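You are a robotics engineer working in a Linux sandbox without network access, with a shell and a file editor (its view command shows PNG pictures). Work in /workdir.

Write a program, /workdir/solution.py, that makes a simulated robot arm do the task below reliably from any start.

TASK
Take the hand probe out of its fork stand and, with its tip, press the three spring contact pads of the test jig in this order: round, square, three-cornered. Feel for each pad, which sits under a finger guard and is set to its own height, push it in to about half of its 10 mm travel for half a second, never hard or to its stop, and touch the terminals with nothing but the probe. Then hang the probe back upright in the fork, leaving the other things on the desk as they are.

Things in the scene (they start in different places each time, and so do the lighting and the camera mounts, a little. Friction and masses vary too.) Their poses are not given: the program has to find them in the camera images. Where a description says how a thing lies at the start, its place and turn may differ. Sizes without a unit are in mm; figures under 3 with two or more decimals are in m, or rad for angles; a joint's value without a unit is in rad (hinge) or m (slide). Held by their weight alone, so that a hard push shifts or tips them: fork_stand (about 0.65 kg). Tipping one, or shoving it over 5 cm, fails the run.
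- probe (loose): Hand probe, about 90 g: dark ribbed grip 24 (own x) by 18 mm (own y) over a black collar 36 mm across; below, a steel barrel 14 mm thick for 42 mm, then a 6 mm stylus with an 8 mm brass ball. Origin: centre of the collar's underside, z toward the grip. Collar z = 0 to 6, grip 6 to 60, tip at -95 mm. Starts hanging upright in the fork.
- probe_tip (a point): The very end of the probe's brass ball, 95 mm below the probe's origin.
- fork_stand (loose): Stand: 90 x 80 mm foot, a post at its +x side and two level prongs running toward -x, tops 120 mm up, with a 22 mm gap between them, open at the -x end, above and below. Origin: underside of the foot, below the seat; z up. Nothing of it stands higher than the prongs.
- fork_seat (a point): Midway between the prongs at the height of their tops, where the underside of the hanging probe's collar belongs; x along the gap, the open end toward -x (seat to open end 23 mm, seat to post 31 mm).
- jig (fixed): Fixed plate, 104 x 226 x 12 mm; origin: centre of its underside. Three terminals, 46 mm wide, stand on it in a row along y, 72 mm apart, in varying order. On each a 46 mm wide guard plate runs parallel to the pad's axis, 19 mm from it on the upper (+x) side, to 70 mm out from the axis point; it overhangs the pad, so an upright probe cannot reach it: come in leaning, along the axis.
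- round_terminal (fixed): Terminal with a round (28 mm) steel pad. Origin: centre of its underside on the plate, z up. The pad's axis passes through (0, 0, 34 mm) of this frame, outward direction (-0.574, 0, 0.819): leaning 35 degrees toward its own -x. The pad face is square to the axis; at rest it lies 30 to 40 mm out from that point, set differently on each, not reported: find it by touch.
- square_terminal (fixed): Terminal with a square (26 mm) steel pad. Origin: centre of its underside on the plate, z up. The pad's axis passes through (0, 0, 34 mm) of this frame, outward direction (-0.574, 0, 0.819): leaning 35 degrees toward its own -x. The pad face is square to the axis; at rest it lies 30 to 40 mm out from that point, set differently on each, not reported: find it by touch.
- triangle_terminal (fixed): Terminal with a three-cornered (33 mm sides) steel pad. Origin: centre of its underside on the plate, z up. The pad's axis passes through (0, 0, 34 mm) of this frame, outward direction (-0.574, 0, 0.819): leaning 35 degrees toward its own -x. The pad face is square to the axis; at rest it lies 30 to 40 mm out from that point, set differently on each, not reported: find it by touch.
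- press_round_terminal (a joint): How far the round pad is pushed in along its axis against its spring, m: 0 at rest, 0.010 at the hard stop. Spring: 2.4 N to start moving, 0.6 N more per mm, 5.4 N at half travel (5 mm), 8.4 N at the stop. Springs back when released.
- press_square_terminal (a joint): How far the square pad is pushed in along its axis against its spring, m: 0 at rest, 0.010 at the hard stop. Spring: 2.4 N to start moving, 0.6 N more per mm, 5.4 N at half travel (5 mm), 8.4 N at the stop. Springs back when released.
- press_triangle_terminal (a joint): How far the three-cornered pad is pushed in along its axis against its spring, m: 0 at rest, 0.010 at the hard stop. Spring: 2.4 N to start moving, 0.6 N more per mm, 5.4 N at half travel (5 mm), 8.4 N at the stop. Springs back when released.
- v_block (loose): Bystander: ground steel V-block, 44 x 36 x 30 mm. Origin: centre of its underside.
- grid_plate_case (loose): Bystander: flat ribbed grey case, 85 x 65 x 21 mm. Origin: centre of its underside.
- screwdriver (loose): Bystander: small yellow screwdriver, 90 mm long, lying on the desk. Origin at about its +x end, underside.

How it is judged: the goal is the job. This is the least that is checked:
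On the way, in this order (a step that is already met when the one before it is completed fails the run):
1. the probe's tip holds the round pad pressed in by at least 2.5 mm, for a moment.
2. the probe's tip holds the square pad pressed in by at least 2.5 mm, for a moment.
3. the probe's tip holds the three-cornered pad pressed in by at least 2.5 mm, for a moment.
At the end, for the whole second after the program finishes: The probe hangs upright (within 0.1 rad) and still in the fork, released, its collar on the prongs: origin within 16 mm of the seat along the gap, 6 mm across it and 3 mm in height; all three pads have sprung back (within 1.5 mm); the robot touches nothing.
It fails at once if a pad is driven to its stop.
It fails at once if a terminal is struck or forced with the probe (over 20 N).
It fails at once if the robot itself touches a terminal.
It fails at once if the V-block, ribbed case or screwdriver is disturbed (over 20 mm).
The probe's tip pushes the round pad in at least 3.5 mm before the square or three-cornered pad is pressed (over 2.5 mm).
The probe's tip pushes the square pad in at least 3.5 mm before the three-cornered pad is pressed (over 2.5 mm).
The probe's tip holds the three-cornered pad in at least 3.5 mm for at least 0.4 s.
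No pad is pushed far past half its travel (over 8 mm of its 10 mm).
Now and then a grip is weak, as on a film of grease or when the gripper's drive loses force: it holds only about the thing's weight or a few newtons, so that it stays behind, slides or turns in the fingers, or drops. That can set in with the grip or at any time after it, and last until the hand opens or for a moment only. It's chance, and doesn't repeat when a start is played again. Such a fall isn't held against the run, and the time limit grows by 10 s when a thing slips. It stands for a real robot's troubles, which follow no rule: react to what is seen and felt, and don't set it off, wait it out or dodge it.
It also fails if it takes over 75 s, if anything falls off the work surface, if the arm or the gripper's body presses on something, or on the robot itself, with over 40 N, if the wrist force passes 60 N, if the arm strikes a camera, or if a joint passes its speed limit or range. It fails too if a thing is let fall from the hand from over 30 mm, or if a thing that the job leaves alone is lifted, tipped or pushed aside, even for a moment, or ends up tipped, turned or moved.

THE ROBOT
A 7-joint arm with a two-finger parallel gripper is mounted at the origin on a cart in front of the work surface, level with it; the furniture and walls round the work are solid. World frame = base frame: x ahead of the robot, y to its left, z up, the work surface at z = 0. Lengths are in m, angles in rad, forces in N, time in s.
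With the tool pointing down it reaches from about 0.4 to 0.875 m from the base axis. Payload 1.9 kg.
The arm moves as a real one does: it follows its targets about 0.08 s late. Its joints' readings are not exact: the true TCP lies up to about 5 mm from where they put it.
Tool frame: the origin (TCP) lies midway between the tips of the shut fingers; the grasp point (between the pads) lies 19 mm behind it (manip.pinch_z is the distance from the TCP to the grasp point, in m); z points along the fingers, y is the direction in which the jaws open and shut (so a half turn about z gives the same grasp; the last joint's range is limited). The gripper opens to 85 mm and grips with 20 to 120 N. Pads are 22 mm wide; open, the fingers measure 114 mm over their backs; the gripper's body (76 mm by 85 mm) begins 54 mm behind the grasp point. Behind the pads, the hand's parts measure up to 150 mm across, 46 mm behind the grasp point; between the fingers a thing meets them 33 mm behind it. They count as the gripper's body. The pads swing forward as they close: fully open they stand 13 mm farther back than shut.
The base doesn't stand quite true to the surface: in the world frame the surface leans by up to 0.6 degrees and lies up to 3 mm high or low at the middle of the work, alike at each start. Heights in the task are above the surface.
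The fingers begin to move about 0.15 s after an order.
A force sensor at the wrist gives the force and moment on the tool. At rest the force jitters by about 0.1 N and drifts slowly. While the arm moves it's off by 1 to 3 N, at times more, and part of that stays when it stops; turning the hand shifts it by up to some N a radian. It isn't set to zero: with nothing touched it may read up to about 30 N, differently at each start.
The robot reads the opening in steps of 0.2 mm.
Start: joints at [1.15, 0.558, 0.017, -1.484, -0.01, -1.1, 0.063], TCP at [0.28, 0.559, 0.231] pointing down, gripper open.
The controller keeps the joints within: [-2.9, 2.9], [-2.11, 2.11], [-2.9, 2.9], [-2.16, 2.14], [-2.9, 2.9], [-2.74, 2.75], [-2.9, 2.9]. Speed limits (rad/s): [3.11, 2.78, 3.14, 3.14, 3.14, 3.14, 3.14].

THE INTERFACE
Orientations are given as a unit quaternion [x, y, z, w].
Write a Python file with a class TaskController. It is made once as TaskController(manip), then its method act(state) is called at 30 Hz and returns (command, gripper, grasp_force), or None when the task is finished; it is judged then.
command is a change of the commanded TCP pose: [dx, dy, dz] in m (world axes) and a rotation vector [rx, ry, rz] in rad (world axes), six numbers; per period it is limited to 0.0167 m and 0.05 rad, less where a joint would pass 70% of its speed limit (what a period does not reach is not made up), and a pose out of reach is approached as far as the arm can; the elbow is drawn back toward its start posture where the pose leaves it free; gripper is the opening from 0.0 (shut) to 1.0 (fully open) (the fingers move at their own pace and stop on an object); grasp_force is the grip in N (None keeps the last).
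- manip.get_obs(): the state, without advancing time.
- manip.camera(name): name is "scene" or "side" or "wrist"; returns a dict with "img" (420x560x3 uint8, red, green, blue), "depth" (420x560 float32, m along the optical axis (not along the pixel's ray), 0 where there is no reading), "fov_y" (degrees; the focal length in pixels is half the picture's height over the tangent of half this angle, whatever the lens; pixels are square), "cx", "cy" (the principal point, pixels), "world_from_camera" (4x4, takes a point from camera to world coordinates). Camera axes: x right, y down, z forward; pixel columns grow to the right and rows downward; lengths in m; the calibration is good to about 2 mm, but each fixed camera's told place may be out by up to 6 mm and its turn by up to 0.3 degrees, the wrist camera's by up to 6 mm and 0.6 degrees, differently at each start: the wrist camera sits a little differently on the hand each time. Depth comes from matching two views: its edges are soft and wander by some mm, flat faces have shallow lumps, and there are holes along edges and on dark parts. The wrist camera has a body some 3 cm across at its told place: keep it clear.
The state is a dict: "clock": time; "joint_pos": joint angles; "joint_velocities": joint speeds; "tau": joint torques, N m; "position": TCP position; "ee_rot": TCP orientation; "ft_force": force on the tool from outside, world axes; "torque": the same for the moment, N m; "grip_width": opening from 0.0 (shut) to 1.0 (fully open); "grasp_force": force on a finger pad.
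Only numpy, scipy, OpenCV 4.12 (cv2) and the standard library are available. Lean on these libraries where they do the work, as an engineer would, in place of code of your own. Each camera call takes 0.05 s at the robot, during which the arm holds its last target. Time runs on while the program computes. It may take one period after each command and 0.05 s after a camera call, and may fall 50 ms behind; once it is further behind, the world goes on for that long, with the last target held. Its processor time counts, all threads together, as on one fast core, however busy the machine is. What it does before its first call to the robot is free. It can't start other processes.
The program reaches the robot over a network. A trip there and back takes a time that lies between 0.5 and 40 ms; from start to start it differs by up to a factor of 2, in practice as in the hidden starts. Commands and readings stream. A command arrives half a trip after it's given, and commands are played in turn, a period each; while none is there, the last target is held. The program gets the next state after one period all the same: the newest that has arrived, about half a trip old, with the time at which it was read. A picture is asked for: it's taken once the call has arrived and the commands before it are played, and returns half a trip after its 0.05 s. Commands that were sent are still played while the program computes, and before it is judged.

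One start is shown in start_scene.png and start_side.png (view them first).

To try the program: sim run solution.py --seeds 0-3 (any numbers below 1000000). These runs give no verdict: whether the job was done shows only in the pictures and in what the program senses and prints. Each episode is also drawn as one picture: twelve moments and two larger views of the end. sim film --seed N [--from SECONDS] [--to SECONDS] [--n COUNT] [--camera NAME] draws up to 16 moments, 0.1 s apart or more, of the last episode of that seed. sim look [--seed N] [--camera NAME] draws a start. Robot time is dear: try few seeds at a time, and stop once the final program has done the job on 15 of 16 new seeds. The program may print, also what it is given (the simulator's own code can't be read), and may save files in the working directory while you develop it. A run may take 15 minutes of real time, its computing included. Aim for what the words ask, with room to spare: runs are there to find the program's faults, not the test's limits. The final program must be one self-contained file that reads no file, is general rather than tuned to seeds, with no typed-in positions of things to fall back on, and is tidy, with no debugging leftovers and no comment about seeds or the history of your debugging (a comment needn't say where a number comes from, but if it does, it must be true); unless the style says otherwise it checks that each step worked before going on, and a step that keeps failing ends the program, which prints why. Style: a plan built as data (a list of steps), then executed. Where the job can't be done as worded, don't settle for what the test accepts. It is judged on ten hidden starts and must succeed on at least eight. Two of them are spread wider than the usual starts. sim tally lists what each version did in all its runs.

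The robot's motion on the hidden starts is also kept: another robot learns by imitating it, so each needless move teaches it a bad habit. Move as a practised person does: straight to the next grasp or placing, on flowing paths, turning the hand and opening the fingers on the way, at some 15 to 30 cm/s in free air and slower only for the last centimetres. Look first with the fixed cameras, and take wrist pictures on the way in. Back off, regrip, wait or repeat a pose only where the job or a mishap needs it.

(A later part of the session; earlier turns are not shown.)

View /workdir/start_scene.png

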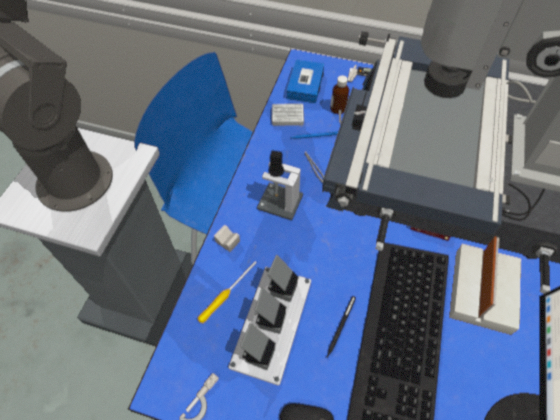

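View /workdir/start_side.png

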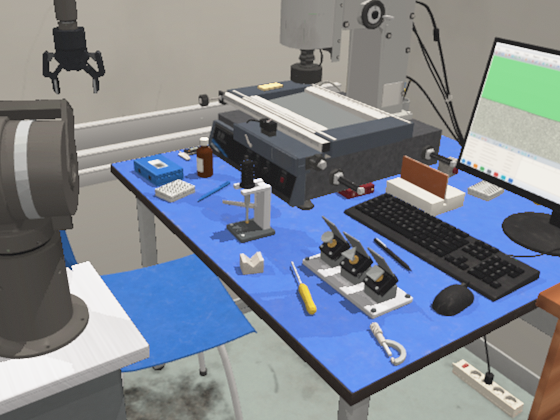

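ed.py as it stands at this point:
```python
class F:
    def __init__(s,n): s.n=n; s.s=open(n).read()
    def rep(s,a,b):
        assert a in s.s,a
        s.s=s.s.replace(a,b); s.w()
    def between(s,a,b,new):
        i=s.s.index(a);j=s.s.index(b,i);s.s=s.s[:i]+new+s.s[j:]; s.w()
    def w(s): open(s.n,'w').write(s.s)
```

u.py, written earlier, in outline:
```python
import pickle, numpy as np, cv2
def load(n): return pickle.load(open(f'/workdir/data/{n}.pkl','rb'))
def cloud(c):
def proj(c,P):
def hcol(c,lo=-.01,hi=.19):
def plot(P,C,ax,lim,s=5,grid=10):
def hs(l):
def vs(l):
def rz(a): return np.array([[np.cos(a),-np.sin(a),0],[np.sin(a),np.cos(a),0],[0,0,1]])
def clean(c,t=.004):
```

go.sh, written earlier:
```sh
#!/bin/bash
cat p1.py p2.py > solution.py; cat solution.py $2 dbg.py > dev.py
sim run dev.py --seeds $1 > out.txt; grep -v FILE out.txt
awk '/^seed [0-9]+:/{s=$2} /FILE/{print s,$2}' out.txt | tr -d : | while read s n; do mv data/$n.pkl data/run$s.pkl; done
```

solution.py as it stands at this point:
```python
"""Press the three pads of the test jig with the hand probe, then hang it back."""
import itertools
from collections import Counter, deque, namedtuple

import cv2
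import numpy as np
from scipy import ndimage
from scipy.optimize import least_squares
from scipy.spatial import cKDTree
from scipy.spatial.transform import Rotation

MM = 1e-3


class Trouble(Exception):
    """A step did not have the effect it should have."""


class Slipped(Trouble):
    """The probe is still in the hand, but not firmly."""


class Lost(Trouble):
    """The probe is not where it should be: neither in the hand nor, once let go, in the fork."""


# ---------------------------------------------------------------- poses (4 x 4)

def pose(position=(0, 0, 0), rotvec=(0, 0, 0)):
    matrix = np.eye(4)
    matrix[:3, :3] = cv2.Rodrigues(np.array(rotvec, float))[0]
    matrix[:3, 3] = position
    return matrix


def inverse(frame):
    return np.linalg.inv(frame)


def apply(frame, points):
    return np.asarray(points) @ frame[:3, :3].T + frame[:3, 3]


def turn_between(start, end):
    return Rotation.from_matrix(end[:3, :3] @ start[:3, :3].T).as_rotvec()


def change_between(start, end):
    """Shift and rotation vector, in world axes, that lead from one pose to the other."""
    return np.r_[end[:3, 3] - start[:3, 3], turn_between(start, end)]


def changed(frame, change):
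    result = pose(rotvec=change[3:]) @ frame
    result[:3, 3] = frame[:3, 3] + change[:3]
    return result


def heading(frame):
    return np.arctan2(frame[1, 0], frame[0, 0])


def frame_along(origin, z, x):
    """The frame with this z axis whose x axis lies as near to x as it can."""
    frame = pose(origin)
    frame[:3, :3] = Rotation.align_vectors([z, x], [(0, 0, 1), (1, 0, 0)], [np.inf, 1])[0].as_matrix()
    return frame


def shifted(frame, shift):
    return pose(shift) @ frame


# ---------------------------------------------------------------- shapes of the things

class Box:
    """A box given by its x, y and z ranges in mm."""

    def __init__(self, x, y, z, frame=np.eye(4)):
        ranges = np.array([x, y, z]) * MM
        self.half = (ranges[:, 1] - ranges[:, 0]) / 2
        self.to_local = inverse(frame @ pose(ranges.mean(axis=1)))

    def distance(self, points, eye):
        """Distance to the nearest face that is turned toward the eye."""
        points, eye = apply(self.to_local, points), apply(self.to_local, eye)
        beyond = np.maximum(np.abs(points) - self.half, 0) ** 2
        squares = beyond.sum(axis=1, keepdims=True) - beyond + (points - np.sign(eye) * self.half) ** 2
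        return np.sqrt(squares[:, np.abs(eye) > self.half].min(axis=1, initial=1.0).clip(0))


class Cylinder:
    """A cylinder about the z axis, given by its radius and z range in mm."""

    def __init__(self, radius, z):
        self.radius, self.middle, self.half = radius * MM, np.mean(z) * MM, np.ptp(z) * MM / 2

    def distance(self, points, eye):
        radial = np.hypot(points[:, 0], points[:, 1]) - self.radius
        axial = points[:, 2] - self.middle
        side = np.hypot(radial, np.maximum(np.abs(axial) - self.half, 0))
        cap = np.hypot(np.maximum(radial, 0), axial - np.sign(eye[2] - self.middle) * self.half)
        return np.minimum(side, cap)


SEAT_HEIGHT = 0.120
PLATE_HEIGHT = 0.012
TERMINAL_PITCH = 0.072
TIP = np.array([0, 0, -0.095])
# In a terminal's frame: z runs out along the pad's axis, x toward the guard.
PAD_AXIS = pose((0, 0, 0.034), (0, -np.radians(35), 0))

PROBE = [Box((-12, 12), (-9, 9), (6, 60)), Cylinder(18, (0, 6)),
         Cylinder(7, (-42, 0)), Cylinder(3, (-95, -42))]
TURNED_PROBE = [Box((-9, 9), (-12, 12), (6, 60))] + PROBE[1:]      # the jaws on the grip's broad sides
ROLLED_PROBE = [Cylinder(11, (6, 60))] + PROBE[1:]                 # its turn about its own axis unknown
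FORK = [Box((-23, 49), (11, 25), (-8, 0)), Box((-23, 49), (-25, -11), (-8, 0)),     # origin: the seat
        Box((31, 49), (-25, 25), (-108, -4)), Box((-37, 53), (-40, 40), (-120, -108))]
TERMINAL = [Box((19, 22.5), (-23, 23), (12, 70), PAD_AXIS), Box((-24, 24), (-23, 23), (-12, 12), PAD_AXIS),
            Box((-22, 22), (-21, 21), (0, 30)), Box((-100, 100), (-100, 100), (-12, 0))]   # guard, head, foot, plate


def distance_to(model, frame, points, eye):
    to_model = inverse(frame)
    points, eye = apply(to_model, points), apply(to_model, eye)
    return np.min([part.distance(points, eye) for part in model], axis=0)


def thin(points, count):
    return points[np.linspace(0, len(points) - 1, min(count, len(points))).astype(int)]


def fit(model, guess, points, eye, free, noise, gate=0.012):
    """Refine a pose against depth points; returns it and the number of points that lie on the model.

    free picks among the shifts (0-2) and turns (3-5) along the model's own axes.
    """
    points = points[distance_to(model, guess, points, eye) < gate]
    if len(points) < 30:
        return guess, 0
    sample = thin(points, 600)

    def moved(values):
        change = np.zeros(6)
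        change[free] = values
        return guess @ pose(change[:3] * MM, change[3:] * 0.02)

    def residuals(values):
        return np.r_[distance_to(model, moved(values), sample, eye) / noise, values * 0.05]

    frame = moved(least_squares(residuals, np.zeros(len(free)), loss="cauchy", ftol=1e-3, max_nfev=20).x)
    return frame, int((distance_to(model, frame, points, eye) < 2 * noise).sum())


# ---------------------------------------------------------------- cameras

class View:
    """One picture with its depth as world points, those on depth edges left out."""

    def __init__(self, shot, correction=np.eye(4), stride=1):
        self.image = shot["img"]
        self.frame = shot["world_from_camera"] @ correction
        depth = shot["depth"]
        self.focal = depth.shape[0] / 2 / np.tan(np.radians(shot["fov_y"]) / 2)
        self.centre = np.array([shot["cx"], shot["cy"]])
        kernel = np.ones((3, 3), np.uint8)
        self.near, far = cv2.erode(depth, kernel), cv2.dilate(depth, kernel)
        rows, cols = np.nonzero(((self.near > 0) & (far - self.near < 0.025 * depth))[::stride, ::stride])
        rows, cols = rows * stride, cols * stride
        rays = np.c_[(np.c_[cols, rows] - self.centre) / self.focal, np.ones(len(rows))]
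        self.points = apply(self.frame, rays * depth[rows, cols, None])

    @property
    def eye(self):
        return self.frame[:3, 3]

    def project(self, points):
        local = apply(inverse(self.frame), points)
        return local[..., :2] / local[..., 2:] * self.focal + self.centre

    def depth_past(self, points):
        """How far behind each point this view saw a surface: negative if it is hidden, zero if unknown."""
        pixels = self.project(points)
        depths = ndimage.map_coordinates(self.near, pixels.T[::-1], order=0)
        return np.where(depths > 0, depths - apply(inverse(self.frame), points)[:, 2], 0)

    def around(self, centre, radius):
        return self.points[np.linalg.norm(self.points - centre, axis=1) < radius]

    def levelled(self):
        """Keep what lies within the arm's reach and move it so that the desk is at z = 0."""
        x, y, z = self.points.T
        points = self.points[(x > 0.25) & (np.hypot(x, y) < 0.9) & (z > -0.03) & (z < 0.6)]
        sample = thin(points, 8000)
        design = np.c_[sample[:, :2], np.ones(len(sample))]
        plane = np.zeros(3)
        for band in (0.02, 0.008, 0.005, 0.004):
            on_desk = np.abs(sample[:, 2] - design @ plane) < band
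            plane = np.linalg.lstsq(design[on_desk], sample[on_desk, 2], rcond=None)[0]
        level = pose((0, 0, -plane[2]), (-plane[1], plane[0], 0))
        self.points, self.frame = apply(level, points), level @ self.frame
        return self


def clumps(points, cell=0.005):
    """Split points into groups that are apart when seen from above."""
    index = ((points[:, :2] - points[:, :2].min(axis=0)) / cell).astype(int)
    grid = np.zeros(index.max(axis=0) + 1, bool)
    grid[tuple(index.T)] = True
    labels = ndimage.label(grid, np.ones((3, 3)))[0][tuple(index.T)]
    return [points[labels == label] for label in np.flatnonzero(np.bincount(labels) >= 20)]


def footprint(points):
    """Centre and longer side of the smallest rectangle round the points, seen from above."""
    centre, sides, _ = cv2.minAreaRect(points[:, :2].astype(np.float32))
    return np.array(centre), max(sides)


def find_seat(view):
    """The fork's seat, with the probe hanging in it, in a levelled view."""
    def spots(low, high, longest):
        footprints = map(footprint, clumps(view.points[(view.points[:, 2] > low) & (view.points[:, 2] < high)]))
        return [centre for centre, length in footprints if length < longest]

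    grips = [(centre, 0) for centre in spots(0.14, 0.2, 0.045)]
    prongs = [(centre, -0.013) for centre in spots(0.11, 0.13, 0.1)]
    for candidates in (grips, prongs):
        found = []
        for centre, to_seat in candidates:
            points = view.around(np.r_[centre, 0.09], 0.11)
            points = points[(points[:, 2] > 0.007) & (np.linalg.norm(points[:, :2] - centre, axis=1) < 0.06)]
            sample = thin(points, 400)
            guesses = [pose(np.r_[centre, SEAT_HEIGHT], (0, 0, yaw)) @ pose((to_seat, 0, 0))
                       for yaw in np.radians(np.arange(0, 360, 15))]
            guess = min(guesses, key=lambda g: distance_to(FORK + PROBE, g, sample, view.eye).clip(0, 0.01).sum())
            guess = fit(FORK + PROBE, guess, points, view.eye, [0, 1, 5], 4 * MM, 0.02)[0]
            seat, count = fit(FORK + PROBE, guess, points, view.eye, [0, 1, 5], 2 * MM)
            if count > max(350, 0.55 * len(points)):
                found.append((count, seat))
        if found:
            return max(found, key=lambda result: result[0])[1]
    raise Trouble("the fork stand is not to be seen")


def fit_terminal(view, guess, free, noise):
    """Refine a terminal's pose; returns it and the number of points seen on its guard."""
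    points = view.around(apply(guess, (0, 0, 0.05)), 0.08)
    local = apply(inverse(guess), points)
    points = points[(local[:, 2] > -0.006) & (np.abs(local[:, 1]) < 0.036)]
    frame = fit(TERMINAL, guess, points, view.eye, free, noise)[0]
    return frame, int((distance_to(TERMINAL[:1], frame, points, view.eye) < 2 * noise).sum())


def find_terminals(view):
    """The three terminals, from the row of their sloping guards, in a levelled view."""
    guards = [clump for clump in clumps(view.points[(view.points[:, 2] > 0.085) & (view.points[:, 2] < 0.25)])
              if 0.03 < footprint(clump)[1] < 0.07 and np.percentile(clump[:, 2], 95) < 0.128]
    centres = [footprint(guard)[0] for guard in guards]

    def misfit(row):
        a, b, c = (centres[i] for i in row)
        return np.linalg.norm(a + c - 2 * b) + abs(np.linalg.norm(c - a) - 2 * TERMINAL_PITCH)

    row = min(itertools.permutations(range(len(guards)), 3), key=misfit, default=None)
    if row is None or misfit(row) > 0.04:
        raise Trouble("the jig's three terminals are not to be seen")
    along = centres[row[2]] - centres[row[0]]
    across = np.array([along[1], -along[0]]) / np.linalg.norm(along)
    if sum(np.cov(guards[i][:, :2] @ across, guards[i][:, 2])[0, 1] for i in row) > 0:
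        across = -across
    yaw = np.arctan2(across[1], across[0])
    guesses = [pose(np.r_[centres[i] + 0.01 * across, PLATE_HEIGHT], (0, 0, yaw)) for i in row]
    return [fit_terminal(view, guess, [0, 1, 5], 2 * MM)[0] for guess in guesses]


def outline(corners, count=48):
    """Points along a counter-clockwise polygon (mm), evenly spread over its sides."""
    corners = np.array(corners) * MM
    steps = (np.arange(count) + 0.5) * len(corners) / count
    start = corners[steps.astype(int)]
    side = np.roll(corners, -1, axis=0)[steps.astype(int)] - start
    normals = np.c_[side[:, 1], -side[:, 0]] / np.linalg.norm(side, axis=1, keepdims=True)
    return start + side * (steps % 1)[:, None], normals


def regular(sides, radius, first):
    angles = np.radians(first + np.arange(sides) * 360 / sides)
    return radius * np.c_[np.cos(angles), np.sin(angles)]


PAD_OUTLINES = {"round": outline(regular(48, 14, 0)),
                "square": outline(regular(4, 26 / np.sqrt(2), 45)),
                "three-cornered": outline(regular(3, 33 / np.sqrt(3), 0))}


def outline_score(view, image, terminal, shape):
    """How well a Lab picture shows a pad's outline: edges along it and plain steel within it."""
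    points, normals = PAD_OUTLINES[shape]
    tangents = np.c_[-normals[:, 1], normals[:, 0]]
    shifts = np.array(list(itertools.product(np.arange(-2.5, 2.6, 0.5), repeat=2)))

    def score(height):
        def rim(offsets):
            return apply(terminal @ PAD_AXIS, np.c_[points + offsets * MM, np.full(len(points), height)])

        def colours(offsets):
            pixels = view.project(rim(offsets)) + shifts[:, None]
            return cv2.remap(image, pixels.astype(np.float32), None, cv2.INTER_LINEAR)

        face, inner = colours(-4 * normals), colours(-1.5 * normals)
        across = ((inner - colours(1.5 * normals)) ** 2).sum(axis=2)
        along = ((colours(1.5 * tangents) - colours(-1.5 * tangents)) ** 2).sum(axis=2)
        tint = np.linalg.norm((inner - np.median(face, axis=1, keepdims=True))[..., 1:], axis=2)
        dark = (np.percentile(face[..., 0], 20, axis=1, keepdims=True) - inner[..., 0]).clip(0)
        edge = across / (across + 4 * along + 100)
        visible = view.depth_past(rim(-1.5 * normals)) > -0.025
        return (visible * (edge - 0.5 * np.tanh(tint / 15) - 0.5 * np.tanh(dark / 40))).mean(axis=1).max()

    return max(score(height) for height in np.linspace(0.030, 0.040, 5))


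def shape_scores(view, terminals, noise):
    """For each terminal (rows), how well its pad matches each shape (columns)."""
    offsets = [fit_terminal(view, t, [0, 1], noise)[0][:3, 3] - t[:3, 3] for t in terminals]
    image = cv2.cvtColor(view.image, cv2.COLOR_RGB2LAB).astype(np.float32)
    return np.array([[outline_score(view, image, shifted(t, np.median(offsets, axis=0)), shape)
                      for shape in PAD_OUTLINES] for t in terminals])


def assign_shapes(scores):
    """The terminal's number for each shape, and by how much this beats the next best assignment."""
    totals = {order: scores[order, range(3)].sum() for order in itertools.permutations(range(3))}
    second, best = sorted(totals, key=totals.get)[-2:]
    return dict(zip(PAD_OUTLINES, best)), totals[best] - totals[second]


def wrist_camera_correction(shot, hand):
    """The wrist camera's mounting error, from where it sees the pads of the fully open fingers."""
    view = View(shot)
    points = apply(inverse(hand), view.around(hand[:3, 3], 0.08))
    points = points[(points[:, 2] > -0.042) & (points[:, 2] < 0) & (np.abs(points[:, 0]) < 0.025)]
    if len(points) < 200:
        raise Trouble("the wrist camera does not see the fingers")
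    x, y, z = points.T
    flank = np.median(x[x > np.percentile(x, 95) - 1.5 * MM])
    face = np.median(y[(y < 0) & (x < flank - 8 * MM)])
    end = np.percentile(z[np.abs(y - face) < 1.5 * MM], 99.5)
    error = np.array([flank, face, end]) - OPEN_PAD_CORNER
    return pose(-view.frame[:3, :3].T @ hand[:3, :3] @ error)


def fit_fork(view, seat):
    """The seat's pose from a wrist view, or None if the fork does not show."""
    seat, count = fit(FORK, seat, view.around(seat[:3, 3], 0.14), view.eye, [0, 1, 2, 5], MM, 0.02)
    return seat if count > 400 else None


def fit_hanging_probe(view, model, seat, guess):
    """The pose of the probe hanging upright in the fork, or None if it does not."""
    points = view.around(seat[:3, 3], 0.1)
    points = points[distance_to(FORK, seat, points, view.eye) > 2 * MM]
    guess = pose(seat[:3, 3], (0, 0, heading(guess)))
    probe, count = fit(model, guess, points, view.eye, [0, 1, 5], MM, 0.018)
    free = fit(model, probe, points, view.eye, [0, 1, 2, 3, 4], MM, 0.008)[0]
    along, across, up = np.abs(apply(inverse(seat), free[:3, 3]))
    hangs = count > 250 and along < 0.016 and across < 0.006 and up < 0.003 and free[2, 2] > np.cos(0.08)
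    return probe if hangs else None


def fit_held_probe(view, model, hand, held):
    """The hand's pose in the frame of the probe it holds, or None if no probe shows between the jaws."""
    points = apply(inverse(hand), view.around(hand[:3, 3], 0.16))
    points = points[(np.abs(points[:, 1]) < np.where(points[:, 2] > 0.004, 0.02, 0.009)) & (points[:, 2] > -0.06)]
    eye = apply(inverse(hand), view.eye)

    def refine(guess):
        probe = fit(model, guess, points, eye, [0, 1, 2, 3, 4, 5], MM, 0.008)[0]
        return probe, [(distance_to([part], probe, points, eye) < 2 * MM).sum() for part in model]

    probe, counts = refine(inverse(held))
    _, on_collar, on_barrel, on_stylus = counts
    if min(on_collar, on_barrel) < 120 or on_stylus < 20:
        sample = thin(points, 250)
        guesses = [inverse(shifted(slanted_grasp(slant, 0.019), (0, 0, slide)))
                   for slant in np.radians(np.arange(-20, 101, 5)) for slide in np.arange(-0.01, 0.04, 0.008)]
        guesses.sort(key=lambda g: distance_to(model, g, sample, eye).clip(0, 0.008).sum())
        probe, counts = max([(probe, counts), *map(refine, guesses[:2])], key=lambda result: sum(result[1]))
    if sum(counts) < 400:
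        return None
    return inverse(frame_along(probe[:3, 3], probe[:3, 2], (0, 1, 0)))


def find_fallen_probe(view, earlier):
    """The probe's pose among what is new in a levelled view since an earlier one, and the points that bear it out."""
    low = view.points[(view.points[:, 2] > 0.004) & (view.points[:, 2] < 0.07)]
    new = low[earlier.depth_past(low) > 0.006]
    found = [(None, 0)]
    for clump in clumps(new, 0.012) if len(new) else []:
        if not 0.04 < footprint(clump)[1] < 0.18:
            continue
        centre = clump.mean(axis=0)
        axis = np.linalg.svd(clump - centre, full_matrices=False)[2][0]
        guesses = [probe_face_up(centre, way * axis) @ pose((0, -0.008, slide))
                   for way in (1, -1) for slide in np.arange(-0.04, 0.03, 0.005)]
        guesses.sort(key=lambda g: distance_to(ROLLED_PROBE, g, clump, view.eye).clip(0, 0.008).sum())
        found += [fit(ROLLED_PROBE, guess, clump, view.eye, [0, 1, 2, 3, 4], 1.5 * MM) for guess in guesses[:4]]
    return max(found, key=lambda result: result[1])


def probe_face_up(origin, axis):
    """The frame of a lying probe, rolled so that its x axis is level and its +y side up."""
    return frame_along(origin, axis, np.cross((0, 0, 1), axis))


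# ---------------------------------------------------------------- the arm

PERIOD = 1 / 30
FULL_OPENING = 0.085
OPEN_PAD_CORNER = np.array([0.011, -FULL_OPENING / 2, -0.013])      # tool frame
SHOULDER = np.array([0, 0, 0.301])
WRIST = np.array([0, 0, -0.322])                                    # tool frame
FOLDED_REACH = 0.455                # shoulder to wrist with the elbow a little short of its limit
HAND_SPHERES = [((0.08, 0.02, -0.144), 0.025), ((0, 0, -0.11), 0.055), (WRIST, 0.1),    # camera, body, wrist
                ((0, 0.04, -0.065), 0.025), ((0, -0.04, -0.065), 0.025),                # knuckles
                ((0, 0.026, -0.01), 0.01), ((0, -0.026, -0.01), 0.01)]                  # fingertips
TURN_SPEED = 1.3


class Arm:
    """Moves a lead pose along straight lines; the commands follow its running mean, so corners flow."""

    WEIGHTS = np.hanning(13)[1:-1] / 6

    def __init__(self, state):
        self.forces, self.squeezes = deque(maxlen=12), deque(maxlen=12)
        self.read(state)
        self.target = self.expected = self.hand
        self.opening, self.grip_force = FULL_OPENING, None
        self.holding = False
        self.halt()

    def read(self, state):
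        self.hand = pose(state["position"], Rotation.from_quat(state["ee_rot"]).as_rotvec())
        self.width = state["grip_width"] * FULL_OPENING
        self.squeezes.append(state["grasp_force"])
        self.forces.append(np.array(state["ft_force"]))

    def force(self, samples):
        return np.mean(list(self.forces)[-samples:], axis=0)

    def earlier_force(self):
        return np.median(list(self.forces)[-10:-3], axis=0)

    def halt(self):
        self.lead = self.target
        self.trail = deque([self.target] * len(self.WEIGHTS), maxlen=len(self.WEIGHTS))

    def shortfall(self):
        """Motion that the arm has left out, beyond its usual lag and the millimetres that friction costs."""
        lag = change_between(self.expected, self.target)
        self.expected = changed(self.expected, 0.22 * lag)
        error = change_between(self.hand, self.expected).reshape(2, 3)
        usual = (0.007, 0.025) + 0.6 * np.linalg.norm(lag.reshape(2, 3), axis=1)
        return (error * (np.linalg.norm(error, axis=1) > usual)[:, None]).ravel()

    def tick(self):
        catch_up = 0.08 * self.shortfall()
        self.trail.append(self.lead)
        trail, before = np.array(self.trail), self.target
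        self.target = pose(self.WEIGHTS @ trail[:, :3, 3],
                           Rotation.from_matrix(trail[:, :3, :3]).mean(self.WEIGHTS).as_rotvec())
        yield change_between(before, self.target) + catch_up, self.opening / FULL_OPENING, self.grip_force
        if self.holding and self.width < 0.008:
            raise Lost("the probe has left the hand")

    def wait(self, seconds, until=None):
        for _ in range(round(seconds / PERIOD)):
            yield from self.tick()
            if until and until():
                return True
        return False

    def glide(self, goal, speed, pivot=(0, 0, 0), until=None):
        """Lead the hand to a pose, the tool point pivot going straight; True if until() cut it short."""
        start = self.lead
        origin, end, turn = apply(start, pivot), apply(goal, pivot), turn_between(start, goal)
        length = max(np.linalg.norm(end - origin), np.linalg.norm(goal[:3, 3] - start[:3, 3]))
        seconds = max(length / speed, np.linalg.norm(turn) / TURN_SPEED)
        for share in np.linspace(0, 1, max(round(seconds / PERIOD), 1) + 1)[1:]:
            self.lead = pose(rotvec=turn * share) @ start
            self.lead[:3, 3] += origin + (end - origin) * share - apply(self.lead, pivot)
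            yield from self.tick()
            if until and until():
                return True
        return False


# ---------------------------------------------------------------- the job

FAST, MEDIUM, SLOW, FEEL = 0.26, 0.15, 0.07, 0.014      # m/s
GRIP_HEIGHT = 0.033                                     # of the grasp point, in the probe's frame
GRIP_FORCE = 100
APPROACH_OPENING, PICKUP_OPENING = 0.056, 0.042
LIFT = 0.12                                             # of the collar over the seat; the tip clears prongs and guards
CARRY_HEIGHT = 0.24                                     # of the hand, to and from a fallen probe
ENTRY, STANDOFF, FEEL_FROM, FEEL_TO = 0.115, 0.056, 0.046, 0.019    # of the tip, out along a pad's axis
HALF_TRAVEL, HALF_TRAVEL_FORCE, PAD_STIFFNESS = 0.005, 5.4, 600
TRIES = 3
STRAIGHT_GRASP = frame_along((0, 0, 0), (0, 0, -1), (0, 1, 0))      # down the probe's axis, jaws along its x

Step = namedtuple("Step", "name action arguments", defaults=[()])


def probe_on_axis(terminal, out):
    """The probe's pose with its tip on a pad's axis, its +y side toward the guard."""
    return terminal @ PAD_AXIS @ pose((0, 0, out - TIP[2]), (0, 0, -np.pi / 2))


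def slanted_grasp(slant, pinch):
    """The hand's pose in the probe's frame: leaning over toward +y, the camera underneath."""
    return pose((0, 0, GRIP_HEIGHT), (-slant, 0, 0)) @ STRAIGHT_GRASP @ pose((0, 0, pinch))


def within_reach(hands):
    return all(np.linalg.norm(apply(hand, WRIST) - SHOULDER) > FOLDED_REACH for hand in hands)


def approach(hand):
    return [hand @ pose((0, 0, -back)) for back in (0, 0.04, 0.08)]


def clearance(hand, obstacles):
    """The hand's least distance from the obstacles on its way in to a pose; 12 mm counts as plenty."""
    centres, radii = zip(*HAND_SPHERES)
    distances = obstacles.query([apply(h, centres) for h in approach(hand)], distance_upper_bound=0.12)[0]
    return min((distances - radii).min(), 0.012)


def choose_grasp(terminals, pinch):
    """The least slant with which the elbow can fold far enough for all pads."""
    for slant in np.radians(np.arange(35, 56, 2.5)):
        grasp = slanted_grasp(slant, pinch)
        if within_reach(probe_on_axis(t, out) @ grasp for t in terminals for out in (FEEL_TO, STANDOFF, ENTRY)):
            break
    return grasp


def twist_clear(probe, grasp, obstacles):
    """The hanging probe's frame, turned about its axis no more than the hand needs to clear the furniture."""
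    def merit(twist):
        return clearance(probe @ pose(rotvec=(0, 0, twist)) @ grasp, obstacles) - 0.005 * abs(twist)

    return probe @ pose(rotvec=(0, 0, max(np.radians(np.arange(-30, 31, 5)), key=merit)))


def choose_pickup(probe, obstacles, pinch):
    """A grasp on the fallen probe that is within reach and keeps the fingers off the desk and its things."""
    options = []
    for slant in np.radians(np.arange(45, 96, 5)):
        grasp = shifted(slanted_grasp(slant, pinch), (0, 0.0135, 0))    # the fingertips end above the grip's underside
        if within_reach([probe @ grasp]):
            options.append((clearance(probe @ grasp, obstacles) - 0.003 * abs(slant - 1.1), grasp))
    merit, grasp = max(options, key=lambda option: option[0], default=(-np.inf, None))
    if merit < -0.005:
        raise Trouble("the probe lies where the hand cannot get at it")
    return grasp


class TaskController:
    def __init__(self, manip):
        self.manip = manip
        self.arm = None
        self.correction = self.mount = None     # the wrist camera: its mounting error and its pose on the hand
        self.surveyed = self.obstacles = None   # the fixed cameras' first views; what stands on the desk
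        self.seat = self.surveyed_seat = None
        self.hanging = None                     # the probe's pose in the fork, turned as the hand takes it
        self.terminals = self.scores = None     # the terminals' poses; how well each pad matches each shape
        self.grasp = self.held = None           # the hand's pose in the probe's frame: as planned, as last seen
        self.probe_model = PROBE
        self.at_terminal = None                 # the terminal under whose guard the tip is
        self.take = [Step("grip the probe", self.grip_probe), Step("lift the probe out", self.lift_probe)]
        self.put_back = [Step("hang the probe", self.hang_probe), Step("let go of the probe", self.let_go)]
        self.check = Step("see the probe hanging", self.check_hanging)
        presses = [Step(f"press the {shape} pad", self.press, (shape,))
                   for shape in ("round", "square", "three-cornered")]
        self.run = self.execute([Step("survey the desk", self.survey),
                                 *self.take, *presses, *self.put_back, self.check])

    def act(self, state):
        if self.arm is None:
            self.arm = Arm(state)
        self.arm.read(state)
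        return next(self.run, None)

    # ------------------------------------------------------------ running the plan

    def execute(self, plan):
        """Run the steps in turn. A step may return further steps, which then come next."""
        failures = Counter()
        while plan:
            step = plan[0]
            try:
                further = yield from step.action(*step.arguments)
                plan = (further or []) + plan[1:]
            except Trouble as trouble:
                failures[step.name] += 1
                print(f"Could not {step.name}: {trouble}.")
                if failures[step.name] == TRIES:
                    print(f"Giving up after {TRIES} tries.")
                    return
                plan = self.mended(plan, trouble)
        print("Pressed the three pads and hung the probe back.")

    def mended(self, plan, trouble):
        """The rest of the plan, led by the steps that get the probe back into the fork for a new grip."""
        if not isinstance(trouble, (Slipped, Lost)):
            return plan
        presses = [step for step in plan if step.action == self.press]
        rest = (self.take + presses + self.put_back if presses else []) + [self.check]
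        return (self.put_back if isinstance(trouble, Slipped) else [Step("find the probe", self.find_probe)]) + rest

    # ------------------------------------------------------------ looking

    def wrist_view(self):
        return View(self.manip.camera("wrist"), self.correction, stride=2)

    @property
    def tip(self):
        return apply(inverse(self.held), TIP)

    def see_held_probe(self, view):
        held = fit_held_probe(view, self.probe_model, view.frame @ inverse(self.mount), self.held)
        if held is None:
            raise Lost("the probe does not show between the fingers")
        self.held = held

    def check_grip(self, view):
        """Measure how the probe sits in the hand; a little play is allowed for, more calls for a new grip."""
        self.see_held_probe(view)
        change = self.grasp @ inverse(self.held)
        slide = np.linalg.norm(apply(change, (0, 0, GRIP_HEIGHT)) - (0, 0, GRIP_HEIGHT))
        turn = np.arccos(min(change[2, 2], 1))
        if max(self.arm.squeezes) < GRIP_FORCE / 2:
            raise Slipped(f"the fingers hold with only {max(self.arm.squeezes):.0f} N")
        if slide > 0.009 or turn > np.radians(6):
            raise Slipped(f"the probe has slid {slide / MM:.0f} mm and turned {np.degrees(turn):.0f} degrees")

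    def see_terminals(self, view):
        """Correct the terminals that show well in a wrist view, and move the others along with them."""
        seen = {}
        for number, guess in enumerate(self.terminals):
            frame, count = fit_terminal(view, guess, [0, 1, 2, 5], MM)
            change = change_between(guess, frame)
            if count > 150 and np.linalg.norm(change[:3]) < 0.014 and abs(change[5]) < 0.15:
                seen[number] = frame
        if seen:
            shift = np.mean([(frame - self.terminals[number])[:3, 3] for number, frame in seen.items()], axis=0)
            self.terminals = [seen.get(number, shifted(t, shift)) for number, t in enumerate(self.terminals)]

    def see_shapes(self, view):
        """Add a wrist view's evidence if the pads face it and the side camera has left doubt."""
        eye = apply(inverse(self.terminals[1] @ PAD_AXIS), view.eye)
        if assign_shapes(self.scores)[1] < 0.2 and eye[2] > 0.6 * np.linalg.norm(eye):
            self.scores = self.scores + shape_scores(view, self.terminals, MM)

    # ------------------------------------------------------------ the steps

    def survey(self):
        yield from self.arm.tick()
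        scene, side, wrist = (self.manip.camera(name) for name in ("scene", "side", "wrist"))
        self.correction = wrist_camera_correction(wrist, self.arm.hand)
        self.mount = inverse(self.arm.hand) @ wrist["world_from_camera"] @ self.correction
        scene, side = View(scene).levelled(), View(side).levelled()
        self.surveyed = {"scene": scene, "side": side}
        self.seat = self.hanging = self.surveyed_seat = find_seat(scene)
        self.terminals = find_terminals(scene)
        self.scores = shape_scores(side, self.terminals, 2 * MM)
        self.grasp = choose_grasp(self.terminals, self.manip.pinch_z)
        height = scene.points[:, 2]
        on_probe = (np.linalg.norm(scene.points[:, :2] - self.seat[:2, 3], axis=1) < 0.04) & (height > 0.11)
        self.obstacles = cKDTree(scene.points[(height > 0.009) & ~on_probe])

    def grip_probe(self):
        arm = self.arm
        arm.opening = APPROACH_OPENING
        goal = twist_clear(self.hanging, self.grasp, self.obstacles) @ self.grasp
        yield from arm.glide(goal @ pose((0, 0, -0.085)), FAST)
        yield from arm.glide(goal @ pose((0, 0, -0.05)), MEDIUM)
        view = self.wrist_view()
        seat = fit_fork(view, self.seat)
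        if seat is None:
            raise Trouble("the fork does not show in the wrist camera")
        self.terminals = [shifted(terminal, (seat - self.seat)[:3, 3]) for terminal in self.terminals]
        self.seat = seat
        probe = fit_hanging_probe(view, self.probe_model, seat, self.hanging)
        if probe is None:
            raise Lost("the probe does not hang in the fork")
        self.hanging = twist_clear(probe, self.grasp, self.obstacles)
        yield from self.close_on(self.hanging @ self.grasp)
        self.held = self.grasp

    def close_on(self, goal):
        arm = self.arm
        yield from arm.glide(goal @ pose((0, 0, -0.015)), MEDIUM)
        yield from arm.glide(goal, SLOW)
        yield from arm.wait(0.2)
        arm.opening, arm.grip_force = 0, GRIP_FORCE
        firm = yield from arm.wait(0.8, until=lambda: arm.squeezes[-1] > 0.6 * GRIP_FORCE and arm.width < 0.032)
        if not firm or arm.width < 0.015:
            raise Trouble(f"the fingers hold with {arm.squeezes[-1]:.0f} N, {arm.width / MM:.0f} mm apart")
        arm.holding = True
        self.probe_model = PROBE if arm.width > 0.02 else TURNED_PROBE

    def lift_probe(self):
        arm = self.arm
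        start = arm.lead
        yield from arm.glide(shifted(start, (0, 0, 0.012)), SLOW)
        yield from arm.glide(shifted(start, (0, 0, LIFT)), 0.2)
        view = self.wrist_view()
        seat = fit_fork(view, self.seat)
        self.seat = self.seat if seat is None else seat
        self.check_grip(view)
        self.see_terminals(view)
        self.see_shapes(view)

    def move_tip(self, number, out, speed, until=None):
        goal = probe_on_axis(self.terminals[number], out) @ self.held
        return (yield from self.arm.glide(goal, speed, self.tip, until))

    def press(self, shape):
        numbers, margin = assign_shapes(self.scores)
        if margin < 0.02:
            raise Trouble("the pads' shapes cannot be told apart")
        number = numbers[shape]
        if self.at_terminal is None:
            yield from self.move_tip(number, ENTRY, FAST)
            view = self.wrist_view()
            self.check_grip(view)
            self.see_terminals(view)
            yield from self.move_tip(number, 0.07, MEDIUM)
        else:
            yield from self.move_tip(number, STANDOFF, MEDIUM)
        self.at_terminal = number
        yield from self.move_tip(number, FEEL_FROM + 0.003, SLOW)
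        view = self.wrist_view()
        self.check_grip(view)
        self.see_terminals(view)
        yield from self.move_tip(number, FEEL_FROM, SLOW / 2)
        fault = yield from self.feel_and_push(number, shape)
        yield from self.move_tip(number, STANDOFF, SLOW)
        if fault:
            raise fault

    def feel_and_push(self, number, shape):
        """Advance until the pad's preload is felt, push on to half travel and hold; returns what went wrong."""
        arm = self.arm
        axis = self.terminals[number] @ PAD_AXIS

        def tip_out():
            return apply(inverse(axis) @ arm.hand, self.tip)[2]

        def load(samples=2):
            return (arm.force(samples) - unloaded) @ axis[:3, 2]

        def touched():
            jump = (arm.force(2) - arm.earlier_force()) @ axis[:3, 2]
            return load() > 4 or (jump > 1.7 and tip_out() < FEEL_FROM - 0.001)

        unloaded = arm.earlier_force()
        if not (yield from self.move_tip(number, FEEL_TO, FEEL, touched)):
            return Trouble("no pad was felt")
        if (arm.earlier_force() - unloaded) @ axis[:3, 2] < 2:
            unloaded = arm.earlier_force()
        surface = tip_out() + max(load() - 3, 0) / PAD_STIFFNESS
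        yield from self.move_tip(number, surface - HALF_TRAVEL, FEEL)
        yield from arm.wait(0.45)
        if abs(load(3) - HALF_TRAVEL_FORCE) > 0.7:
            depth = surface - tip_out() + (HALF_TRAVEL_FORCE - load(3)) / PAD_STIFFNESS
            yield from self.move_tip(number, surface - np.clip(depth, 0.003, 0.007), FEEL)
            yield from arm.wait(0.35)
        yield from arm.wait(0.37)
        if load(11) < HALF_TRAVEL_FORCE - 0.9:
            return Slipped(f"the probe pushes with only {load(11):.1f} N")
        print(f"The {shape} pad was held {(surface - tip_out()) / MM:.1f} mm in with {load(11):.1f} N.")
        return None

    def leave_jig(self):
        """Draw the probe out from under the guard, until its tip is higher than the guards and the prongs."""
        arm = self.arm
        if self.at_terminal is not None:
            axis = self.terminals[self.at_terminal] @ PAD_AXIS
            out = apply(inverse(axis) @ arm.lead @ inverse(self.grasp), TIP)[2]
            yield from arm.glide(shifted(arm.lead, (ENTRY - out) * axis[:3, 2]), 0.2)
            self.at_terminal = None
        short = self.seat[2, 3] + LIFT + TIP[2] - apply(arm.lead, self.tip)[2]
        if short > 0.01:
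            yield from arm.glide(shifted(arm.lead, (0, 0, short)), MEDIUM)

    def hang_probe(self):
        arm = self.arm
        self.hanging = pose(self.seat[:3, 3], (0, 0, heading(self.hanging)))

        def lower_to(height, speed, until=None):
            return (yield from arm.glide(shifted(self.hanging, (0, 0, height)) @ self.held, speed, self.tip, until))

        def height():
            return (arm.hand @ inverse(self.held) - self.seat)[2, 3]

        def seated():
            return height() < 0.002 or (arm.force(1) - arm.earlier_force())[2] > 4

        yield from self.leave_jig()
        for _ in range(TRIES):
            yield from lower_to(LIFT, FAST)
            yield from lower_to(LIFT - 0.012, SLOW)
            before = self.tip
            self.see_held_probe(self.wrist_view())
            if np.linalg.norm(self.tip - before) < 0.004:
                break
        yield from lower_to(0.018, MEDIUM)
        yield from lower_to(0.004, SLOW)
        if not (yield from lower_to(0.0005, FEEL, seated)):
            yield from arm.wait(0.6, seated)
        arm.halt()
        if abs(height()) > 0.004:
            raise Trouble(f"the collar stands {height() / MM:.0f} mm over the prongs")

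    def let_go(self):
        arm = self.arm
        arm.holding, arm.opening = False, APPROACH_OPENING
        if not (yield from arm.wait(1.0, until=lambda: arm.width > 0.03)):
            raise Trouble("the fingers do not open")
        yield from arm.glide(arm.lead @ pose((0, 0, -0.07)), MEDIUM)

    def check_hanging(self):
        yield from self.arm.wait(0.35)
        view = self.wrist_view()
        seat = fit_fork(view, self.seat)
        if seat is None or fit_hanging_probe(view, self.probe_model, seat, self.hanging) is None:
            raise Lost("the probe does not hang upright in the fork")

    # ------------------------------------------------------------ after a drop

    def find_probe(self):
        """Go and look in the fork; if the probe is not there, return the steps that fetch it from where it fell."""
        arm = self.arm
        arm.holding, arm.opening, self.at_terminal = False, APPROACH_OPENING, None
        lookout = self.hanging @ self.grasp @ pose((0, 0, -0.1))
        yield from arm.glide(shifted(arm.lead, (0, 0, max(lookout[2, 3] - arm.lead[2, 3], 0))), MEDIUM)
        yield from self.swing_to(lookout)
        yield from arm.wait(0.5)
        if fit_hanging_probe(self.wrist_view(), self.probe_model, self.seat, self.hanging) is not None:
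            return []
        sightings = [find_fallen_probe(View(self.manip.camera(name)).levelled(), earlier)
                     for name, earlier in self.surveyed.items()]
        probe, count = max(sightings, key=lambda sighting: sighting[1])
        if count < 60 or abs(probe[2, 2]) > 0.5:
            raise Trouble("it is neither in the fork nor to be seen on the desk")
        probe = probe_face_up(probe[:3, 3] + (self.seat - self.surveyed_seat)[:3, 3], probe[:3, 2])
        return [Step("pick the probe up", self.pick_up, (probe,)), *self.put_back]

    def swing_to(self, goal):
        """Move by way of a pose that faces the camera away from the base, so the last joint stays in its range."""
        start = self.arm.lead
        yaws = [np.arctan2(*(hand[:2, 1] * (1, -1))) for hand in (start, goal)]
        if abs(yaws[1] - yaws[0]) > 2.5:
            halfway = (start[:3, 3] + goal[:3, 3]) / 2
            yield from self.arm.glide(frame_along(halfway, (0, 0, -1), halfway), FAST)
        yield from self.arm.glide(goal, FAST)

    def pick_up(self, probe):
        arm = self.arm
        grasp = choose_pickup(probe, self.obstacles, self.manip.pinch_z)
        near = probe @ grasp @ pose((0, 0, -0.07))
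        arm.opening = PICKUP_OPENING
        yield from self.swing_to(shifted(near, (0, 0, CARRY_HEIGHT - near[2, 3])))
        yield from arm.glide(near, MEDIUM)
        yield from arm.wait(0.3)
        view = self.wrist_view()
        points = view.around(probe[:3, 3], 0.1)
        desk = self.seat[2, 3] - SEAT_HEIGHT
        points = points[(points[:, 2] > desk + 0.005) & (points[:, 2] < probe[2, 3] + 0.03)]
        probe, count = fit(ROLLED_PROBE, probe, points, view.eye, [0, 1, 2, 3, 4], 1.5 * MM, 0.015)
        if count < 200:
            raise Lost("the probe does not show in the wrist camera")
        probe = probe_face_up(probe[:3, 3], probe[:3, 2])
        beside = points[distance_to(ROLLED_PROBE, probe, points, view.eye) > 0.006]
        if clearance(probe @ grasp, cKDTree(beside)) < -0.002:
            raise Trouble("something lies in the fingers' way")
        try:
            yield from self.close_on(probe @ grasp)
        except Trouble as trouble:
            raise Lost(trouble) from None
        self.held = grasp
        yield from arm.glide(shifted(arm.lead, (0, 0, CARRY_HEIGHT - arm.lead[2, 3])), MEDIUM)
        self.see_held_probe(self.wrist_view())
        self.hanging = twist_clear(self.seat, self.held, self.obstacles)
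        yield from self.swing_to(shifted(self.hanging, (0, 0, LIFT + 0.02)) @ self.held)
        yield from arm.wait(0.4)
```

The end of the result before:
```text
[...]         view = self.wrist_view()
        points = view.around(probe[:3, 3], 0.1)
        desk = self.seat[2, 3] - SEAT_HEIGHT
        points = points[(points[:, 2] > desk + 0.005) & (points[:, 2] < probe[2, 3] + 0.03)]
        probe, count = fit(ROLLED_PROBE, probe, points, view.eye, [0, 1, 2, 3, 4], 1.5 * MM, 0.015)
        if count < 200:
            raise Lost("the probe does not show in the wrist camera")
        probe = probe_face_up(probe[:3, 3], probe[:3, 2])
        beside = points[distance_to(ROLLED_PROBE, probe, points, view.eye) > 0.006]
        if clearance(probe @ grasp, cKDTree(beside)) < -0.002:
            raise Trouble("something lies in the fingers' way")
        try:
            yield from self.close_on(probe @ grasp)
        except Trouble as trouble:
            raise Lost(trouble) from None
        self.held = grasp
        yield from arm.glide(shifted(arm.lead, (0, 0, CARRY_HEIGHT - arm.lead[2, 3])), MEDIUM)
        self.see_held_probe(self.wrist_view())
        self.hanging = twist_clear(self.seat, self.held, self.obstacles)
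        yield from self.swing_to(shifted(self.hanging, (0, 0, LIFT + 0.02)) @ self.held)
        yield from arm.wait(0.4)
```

```bash
cd /workdir; python3 - <<'E'
from ed import F
f=F('p1.py')
f.rep('''    index = ((points[:, :2] - points[:, :2].min''','''    if not len(points):
        return []
    index = ((points[:, :2] - points[:, :2].min''')
f.rep('''(mm), evenly spread over its sides."""''','''(mm), evenly spread over its sides, and their outward normals."""''')
f.rep('''    angles = np.radians(first''','''    """The corners of a regular polygon, the first at this angle in degrees."""
    angles = np.radians(first''')
f.rep("def outline(corners","# ---------------------------------------------------------------- telling the pads apart\n\ndef outline(corners")
f.rep("def clumps(","# ---------------------------------------------------------------- finding the stand and the jig\n\ndef clumps(")
f.rep('''_AXIS), Box((-24''','''_AXIS), Box((-24''')
f=F('p2.py')
f.rep("def wrist_camera_correction","# ---------------------------------------------------------------- close views\n\ndef wrist_camera_correction")
f.rep("clumps(new, 0.012) if len(new) else []:","clumps(new, 0.012):")
f.between("def within_reach","def clearance",'''def fold_margin(hand):
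    """How far the wrist stays outside the reach of the folded elbow."""
    return np.linalg.norm(apply(hand, WRIST) - SHOULDER) - FOLDED_REACH


''')
f.rep("    distances = obstacles.query([apply(h, centres) for h in approach(hand)], distance_upper_bound=0.12)[0]\n","    swept = [apply(hand @ pose((0, 0, -back)), centres) for back in (0, 0.02, 0.04, 0.08)]\n    distances = obstacles.query(swept, distance_upper_bound=0.12)[0]\n")
f.rep("if within_reach(probe_on_axis(t, out) @ grasp for t in terminals for out in (FEEL_TO, STANDOFF, ENTRY)):","hands = [probe_on_axis(t, out) @ grasp for t in terminals for out in (FEEL_TO, STANDOFF, ENTRY)]\n        if min(map(fold_margin, hands)) > 0:")
f.rep("if within_reach([probe @ grasp]):","if fold_margin(probe @ grasp) > 0:")
f.between('''    """The hanging probe's frame, turned''',"    return probe @ pose(rotvec=(0, 0, max",'''    """The hanging probe's frame, turned about its axis no more than the furniture and the elbow call for."""
    def merit(twist):
        hand = probe @ pose(rotvec=(0, 0, twist)) @ grasp
        return clearance(hand, obstacles) + min(fold_margin(hand), 0) - 0.005 * abs(twist)

''')
f.rep("np.arange(-30, 31, 5)","np.arange(-40, 41, 5)")
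f.rep('''            raise Trouble(f"the fingers hold with {arm.squeezes[-1]:.0f} N, {arm.width / MM:.0f} mm apart")''','''            trouble = Trouble(f"the fingers hold with {arm.squeezes[-1]:.0f} N, {arm.width / MM:.0f} mm apart")
            yield from self.let_go()
            raise trouble''')
f.rep("np.clip(depth, 0.003, 0.007)","np.clip(depth, 0.0035, 0.0065)")
f.between("        def seated():","        yield from self.leave_jig()",'''        def lifted_by():
            return (arm.force(1) - arm.earlier_force())[2]

        def blocked():
            return lifted_by() > 8

        def seated():
            return height() < 0.002 or lifted_by() > 4

''')
f.rep("lifted_by","resistance")
f.between("        yield from lower_to(0.018","        arm.halt()",'''        for level, speed, stop in ((0.018, MEDIUM, blocked), (0.004, SLOW, blocked), (0.0005, FEEL, seated)):
            if (yield from lower_to(level, speed, stop)):
                break
        else:
            yield from arm.wait(0.6, seated)
''')
f.rep('''        yaws = [np.arctan2(*(hand[:2, 1] * (1, -1))) for hand in (start, goal)]''','''        yaws = [np.arctan2(hand[0, 1], -hand[1, 1]) for hand in (start, goal)]''')
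f.rep('''"""Move by way of a pose that faces the camera away from the base, so the last joint stays in its range."""''','''"""Move to a pose; a long turn goes round with the camera outward, so the last joint stays in its range."""''')
E
cat p1.py p2.py > solution.py; awk 'length>120{print FILENAME": "FNR}' solution.py; cat > t11.py <<'E'
import u
from solution import *
d=u.load('cap23');sc=View(d['scene']).levelled();P=sc.points;ob=cKDTree(P[(P[:,2]>.13)&(P[:,0]>.59)])
rng=np.random.default_rng(0);R=[]
for k in range(400):
    seat=pose((rng.uniform(.405,.545),rng.uniform(.04,.24),.116),(0,0,np.radians(rng.uniform(-35,35))))
    jig=pose((rng.uniform(.445,.65),rng.uniform(-.25,-.07),.008),(0,0,np.radians(rng.uniform(-35,35))))
    T=[jig@pose((0,y,0)) for y in(-.072,0,.072)];g=choose_grasp(T,.0187);h=twist_clear(seat,g,ob)
    top=shifted(h@g,(0,0,LIFT));tip=apply(inverse(g),TIP);m=[];c=[]
    for t in T:
        e=probe_on_axis(t,ENTRY)@g;tr=turn_between(top,e)
        for s in np.linspace(0,1,8):
            l=pose(rotvec=tr*s)@top;l[:3,3]+=apply(top,tip)*(1-s)+apply(e,tip)*s-apply(l,tip);m.append(fold_margin(l))
        c.append(clearance(probe_on_axis(t,.025)@g,ob))
    R.append([fold_margin(h@g)*1e3,min(m)*1e3,min(fold_margin(probe_on_axis(t,o)@g) for t in T for o in(.02,.056))*1e3,clearance(h@g,ob)*1e3,min(c)*1e3,np.degrees(np.arccos(-g[2,2])),np.degrees(heading(h)-heading(seat))])
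print(np.percentile(R,[0,1,5,50,95,100],axis=0).round(1))
E
python3 t11.py
cat > inj2.py <<'E'

def INJECT(s,st,c):
    if s.arm.holding and not hasattr(s,'t0'): s.t0=st['clock']
    if hasattr(s,'t0') and T0<st['clock']-s.t0<T0+DT:
        return c[0],W,c[2]
    return c
E
(cat inj2.py; echo "T0,DT,W=0.2,.5,.33")>i.py; ./go.sh 15 i.py | cut -c1-200; (cat inj2.py; echo "T0,DT,W=2.9,.1,.285")>i.py; ./go.sh 26-27 i.py | cut -c1-200
```

```text
[[  0.   -9.3  -4.8  10.3   8.5  35.  -20. ]
 [  2.5   0.    1.   12.   12.   35.  -15. ]
 [ 12.    1.4   5.4  12.   12.   35.   -5. ]
 [126.6  36.5  41.9  12.   12.   35.    0. ]
 [222.  106.4 127.1  12.   12.   50.   10. ]
 [272.2 141.4 155.4  12.   12.   55.   40. ]]
seed 15: ran (25.25 s, 0.29 s of it while the program computed)
  peaks (forces smoothed over 0.04 s; joint_speed as a share of its limit): {'wrist_N': 7.83, 'joint_speed': 0.19}
  printed:
         fork [426.4 107.2 116.8] 16.2
      3.5 slant 35 probe-seat [1.3 0.2 0. ] yaw 5 width 22.5 [0.426 0.107 0.117]
         fork [426.9 107.1 116.6] 16.1
      4.2 held [ -1.   15.2 -15.4] [  1.2  17.2 -15.3]
    Could not lift the probe out: the probe has slid 21 mm and turned 2 degrees.
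      4.6 held [ -2.6   6.  -28. ] [  0.4  13.9 -27.6]
    Could not hang the probe: the probe has left the hand.
         fork [427.1 107.3 116.9] 16.3
      7.1 slant 35 probe-seat [-2.5 -1.2  0. ] yaw 5 width 22.5 [0.427 0.107 0.117]
         fork [426.1 106.8 116.6] 16.4
      7.8 held [ 0.2  1.6 -3.1] [-0.   2.1 -3.1]
      9.7 held [ 0.4  1.5 -3. ] [-0.1  2.  -3. ]
      10.4 held [ 0.3  1.6 -3.1] [-0.4  2.2 -3.1]
    The round pad was held 4.2 mm in with 4.8 N.
      13.3 held [ 0.2  1.6 -3. ] [-0.2  2.2 -3. ]
    The square pad was held 5.8 mm in with 5.6 N.
      17.0 held [ 0.2  1.5 -3.2] [-0.1  2.1 -3.2]
    The three-cornered pad was held 5.0 mm in with 5.3 N.
      21.4 held [ 0.1  1.7 -3.1] [-0.1  2.1 -3.1]
      22.9 seated [0.6 0.2 1.9]
         fork [427.1 107.  116.7] 16.5
    Pressed the three pads and hung the probe back.
      WEAK 9 [(3.9, 51), (4.6, 0), (5.1, 0), (7.4, 15), (23.0, 51)] (23.0, 51)
      catchups 0 margin 0.3
seed 15 drawn, picture: /workdir/pics/film_66_15.png
1 run
seed 26: ran (21.83 s, 0.47 s of it while the program computed)
  peaks (forces smoothed over 0.04 s; joint_speed as a share of its limit): {'wrist_N': 5.3, 'joint_speed': 0.29}
  printed:
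         fork [442.3 165.1 116.4] 16.1
      3.5 slant 48 probe-seat [ 7.3 -0.1  0. ] yaw -5 width 22.5 [0.442 0.165 0.116]
         fork [445.5 165.4 116.1] 16.6
      4.2 held [-0.7  0.7 -2. ] [-0.2 -0.1 -2. ]
      5.7 held [-0.3  0.7 -2.1] [-0.2  0.2 -2.1]
      6.3 held [-0.3  0.7 -1.8] [-0.3 -0.  -1.8]
    The round pad was held 4.3 mm in with 5.0 N.
      10.1 held [-0.  -6.7  0.6] [ 0.4 -9.7  0.6]
    The square pad was held 4.3 mm in with 5.2 N.
      13.4 held [-0.  -6.8  0.6] [ 0.3 -9.5  0.6]
    The three-cornered pad was held 4.9 mm in with 5.1 N.
      18.0 held [-0.  -6.7  0.6] [ 0.3 -9.5  0.6]
      19.4 seated [-0.7 -1.4  2. ]
         fork [445.9 165.7 116.2] 16.8
    Pressed the three pads and hung the probe back.
      WEAK 12 [(6.6, 52), (8.7, 17), (8.8, 6), (8.9, 6)] (19.6, 62)
      catchups 0 margin 0.53
seed 27: ran (10.83 s, 0.17 s of it while the program computed)
  peaks (forces smoothed over 0.04 s; joint_speed as a share of its limit): {'wrist_N': 6.7, 'joint_speed': 0.19}
  printed:
         fork [465.2  91.3 115.9] 6.2
      3.5 slant 35 probe-seat [ 5.4 -0.6  0. ] yaw 6 width 22.5 [0.465 0.091 0.116]
         fork [464.   90.2 116.2] 7.0
      4.2 held [ 0.2  2.7 -1.3] [ 0.5  3.1 -1.3]
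      5.8 held [ 0.2  2.6 -1.3] [ 0.6  2.8 -1.3]
      6.5 held [-0.1  2.6 -1.3] [ 0.5  2.9 -1.3]
    Could not press the round pad: the probe has left the hand.
      9.3 fallen [ 0.4   -0.222  0.005] [-0.52  0.84 -0.14]
    Could not pick the probe up: the probe lies where the hand cannot get at it.
      9.3 fallen [ 0.4   -0.222  0.005] [-0.52  0.84 -0.14]
    Could not pick the probe up: the probe lies where the hand cannot get at it.
      9.3 fallen [ 0.4   -0.222  0.005] [-0.52  0.84 -0.14]
    Could not pick the probe up: the probe lies where the hand cannot get at it.
    Giving up after 3 tries.
      WEAK 8 [(6.6, 1), (6.7, 0), (6.7, 0), (7.2, 0)] (7.2, 0)
      catchups 0 margin 0.51
seed 26 drawn, picture: /workdir/pics/film_68_26.png
seed 27 drawn, picture: /workdir/pics/film_68_27.png
2 run
```

```bash
cd /workdir; cat > t12.py <<'E'
import u
from solution import *
d=u.load('run26')
for i in (3,4,-1):
    v=View(d['shots'][i],d['correction'],1);Q=apply(inverse(d['seat']),v.points);Q=Q[(abs(Q[:,1]-.025)<.002)&(Q[:,2]<-.012)&(Q[:,2]>-.04)&(abs(Q[:,0]-.04)<.03)]
    print(i,len(Q),np.percentile(Q[:,0],[1,50,99])*1e3, apply(inverse(d['seat']),fit_fork(v,d['seat'])[:3,3])*1e3)
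E
python3 t12.py
cat > i.py <<'E'

_co=TaskController.close_on
def _co2(s,goal):
    if not hasattr(s,'once'):
        s.once=1; g=goal@inverse(s.grasp)@slanted_grasp(np.radians(3),.0187)
        yield from s.arm.glide(g@pose((0,0,-.06)),.1); goal=g
    yield from _co(s,goal)
TaskController.close_on=_co2
E
./go.sh 24 i.py | cut -c1-200
```

```text
3 769 [32.6632 40.3879 47.7911] [-1.4896  0.7026  0.2397]
4 1194 [33.9404 41.3118 49.2553] [-0.2424 -0.0499  0.0085]
-1 962 [33.5332 41.1598 48.2179] [-0.1365  0.2571  0.1275]
seed 24: ran (26.16 s, 0.24 s of it while the program computed)
  peaks (forces smoothed over 0.04 s; joint_speed as a share of its limit): {'wrist_N': 11.88, 'joint_speed': 0.35}
  printed:
         fork [495.4 114.6 115.5] 5.6
      4.0 slant 40 probe-seat [ 1.8 -0.4  0. ] yaw -7 width 22.7 [0.495 0.115 0.115]
         fork [496.4 118.5 115.7] 2.6
      4.7 held [ -0.8 -19.9   5.3] [ -0.5 -77.2  24.5]
    Could not lift the probe out: the probe has slid 2 mm and turned 37 degrees.
      5.0 held [ -0.  -19.9   5.2] [ -1.2 -76.9  24.2]
      6.4 seated [0.9 0.6 1.9]
         fork [495.9 115.6 115.4] 5.2
      8.9 slant 40 probe-seat [-1.5  2.5  0. ] yaw -6 width 22.5 [0.496 0.116 0.115]
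         fork [496.1 114.7 115.7] 5.7
      9.6 held [-0.5 -1.2 -0.5] [ 0.4 -1.  -0.5]
      11.1 held [-0.4 -1.2 -0.5] [-0.8 -1.  -0.5]
      11.7 held [-0.5 -1.2 -0.6] [-0.3 -1.  -0.6]
    The round pad was held 6.2 mm in with 6.2 N.
      15.1 held [ 0.1 -1.2 -0.6] [-0.5 -1.  -0.6]
    The square pad was held 6.0 mm in with 6.0 N.
      18.4 held [-0.3 -1.2 -0.6] [-0.3 -1.  -0.6]
    The three-cornered pad was held 6.2 mm in with 6.0 N.
      22.4 held [-0.4 -1.2 -0.6] [-0.1 -1.  -0.6]
      23.8 seated [ 0.5 -0.8  1.7]
         fork [496.  114.9 115.4] 5.5
    Pressed the three pads and hung the probe back.
      catchups 1 margin 0.42
seed 24 drawn, picture: /workdir/pics/film_69_24.png
1 run
```

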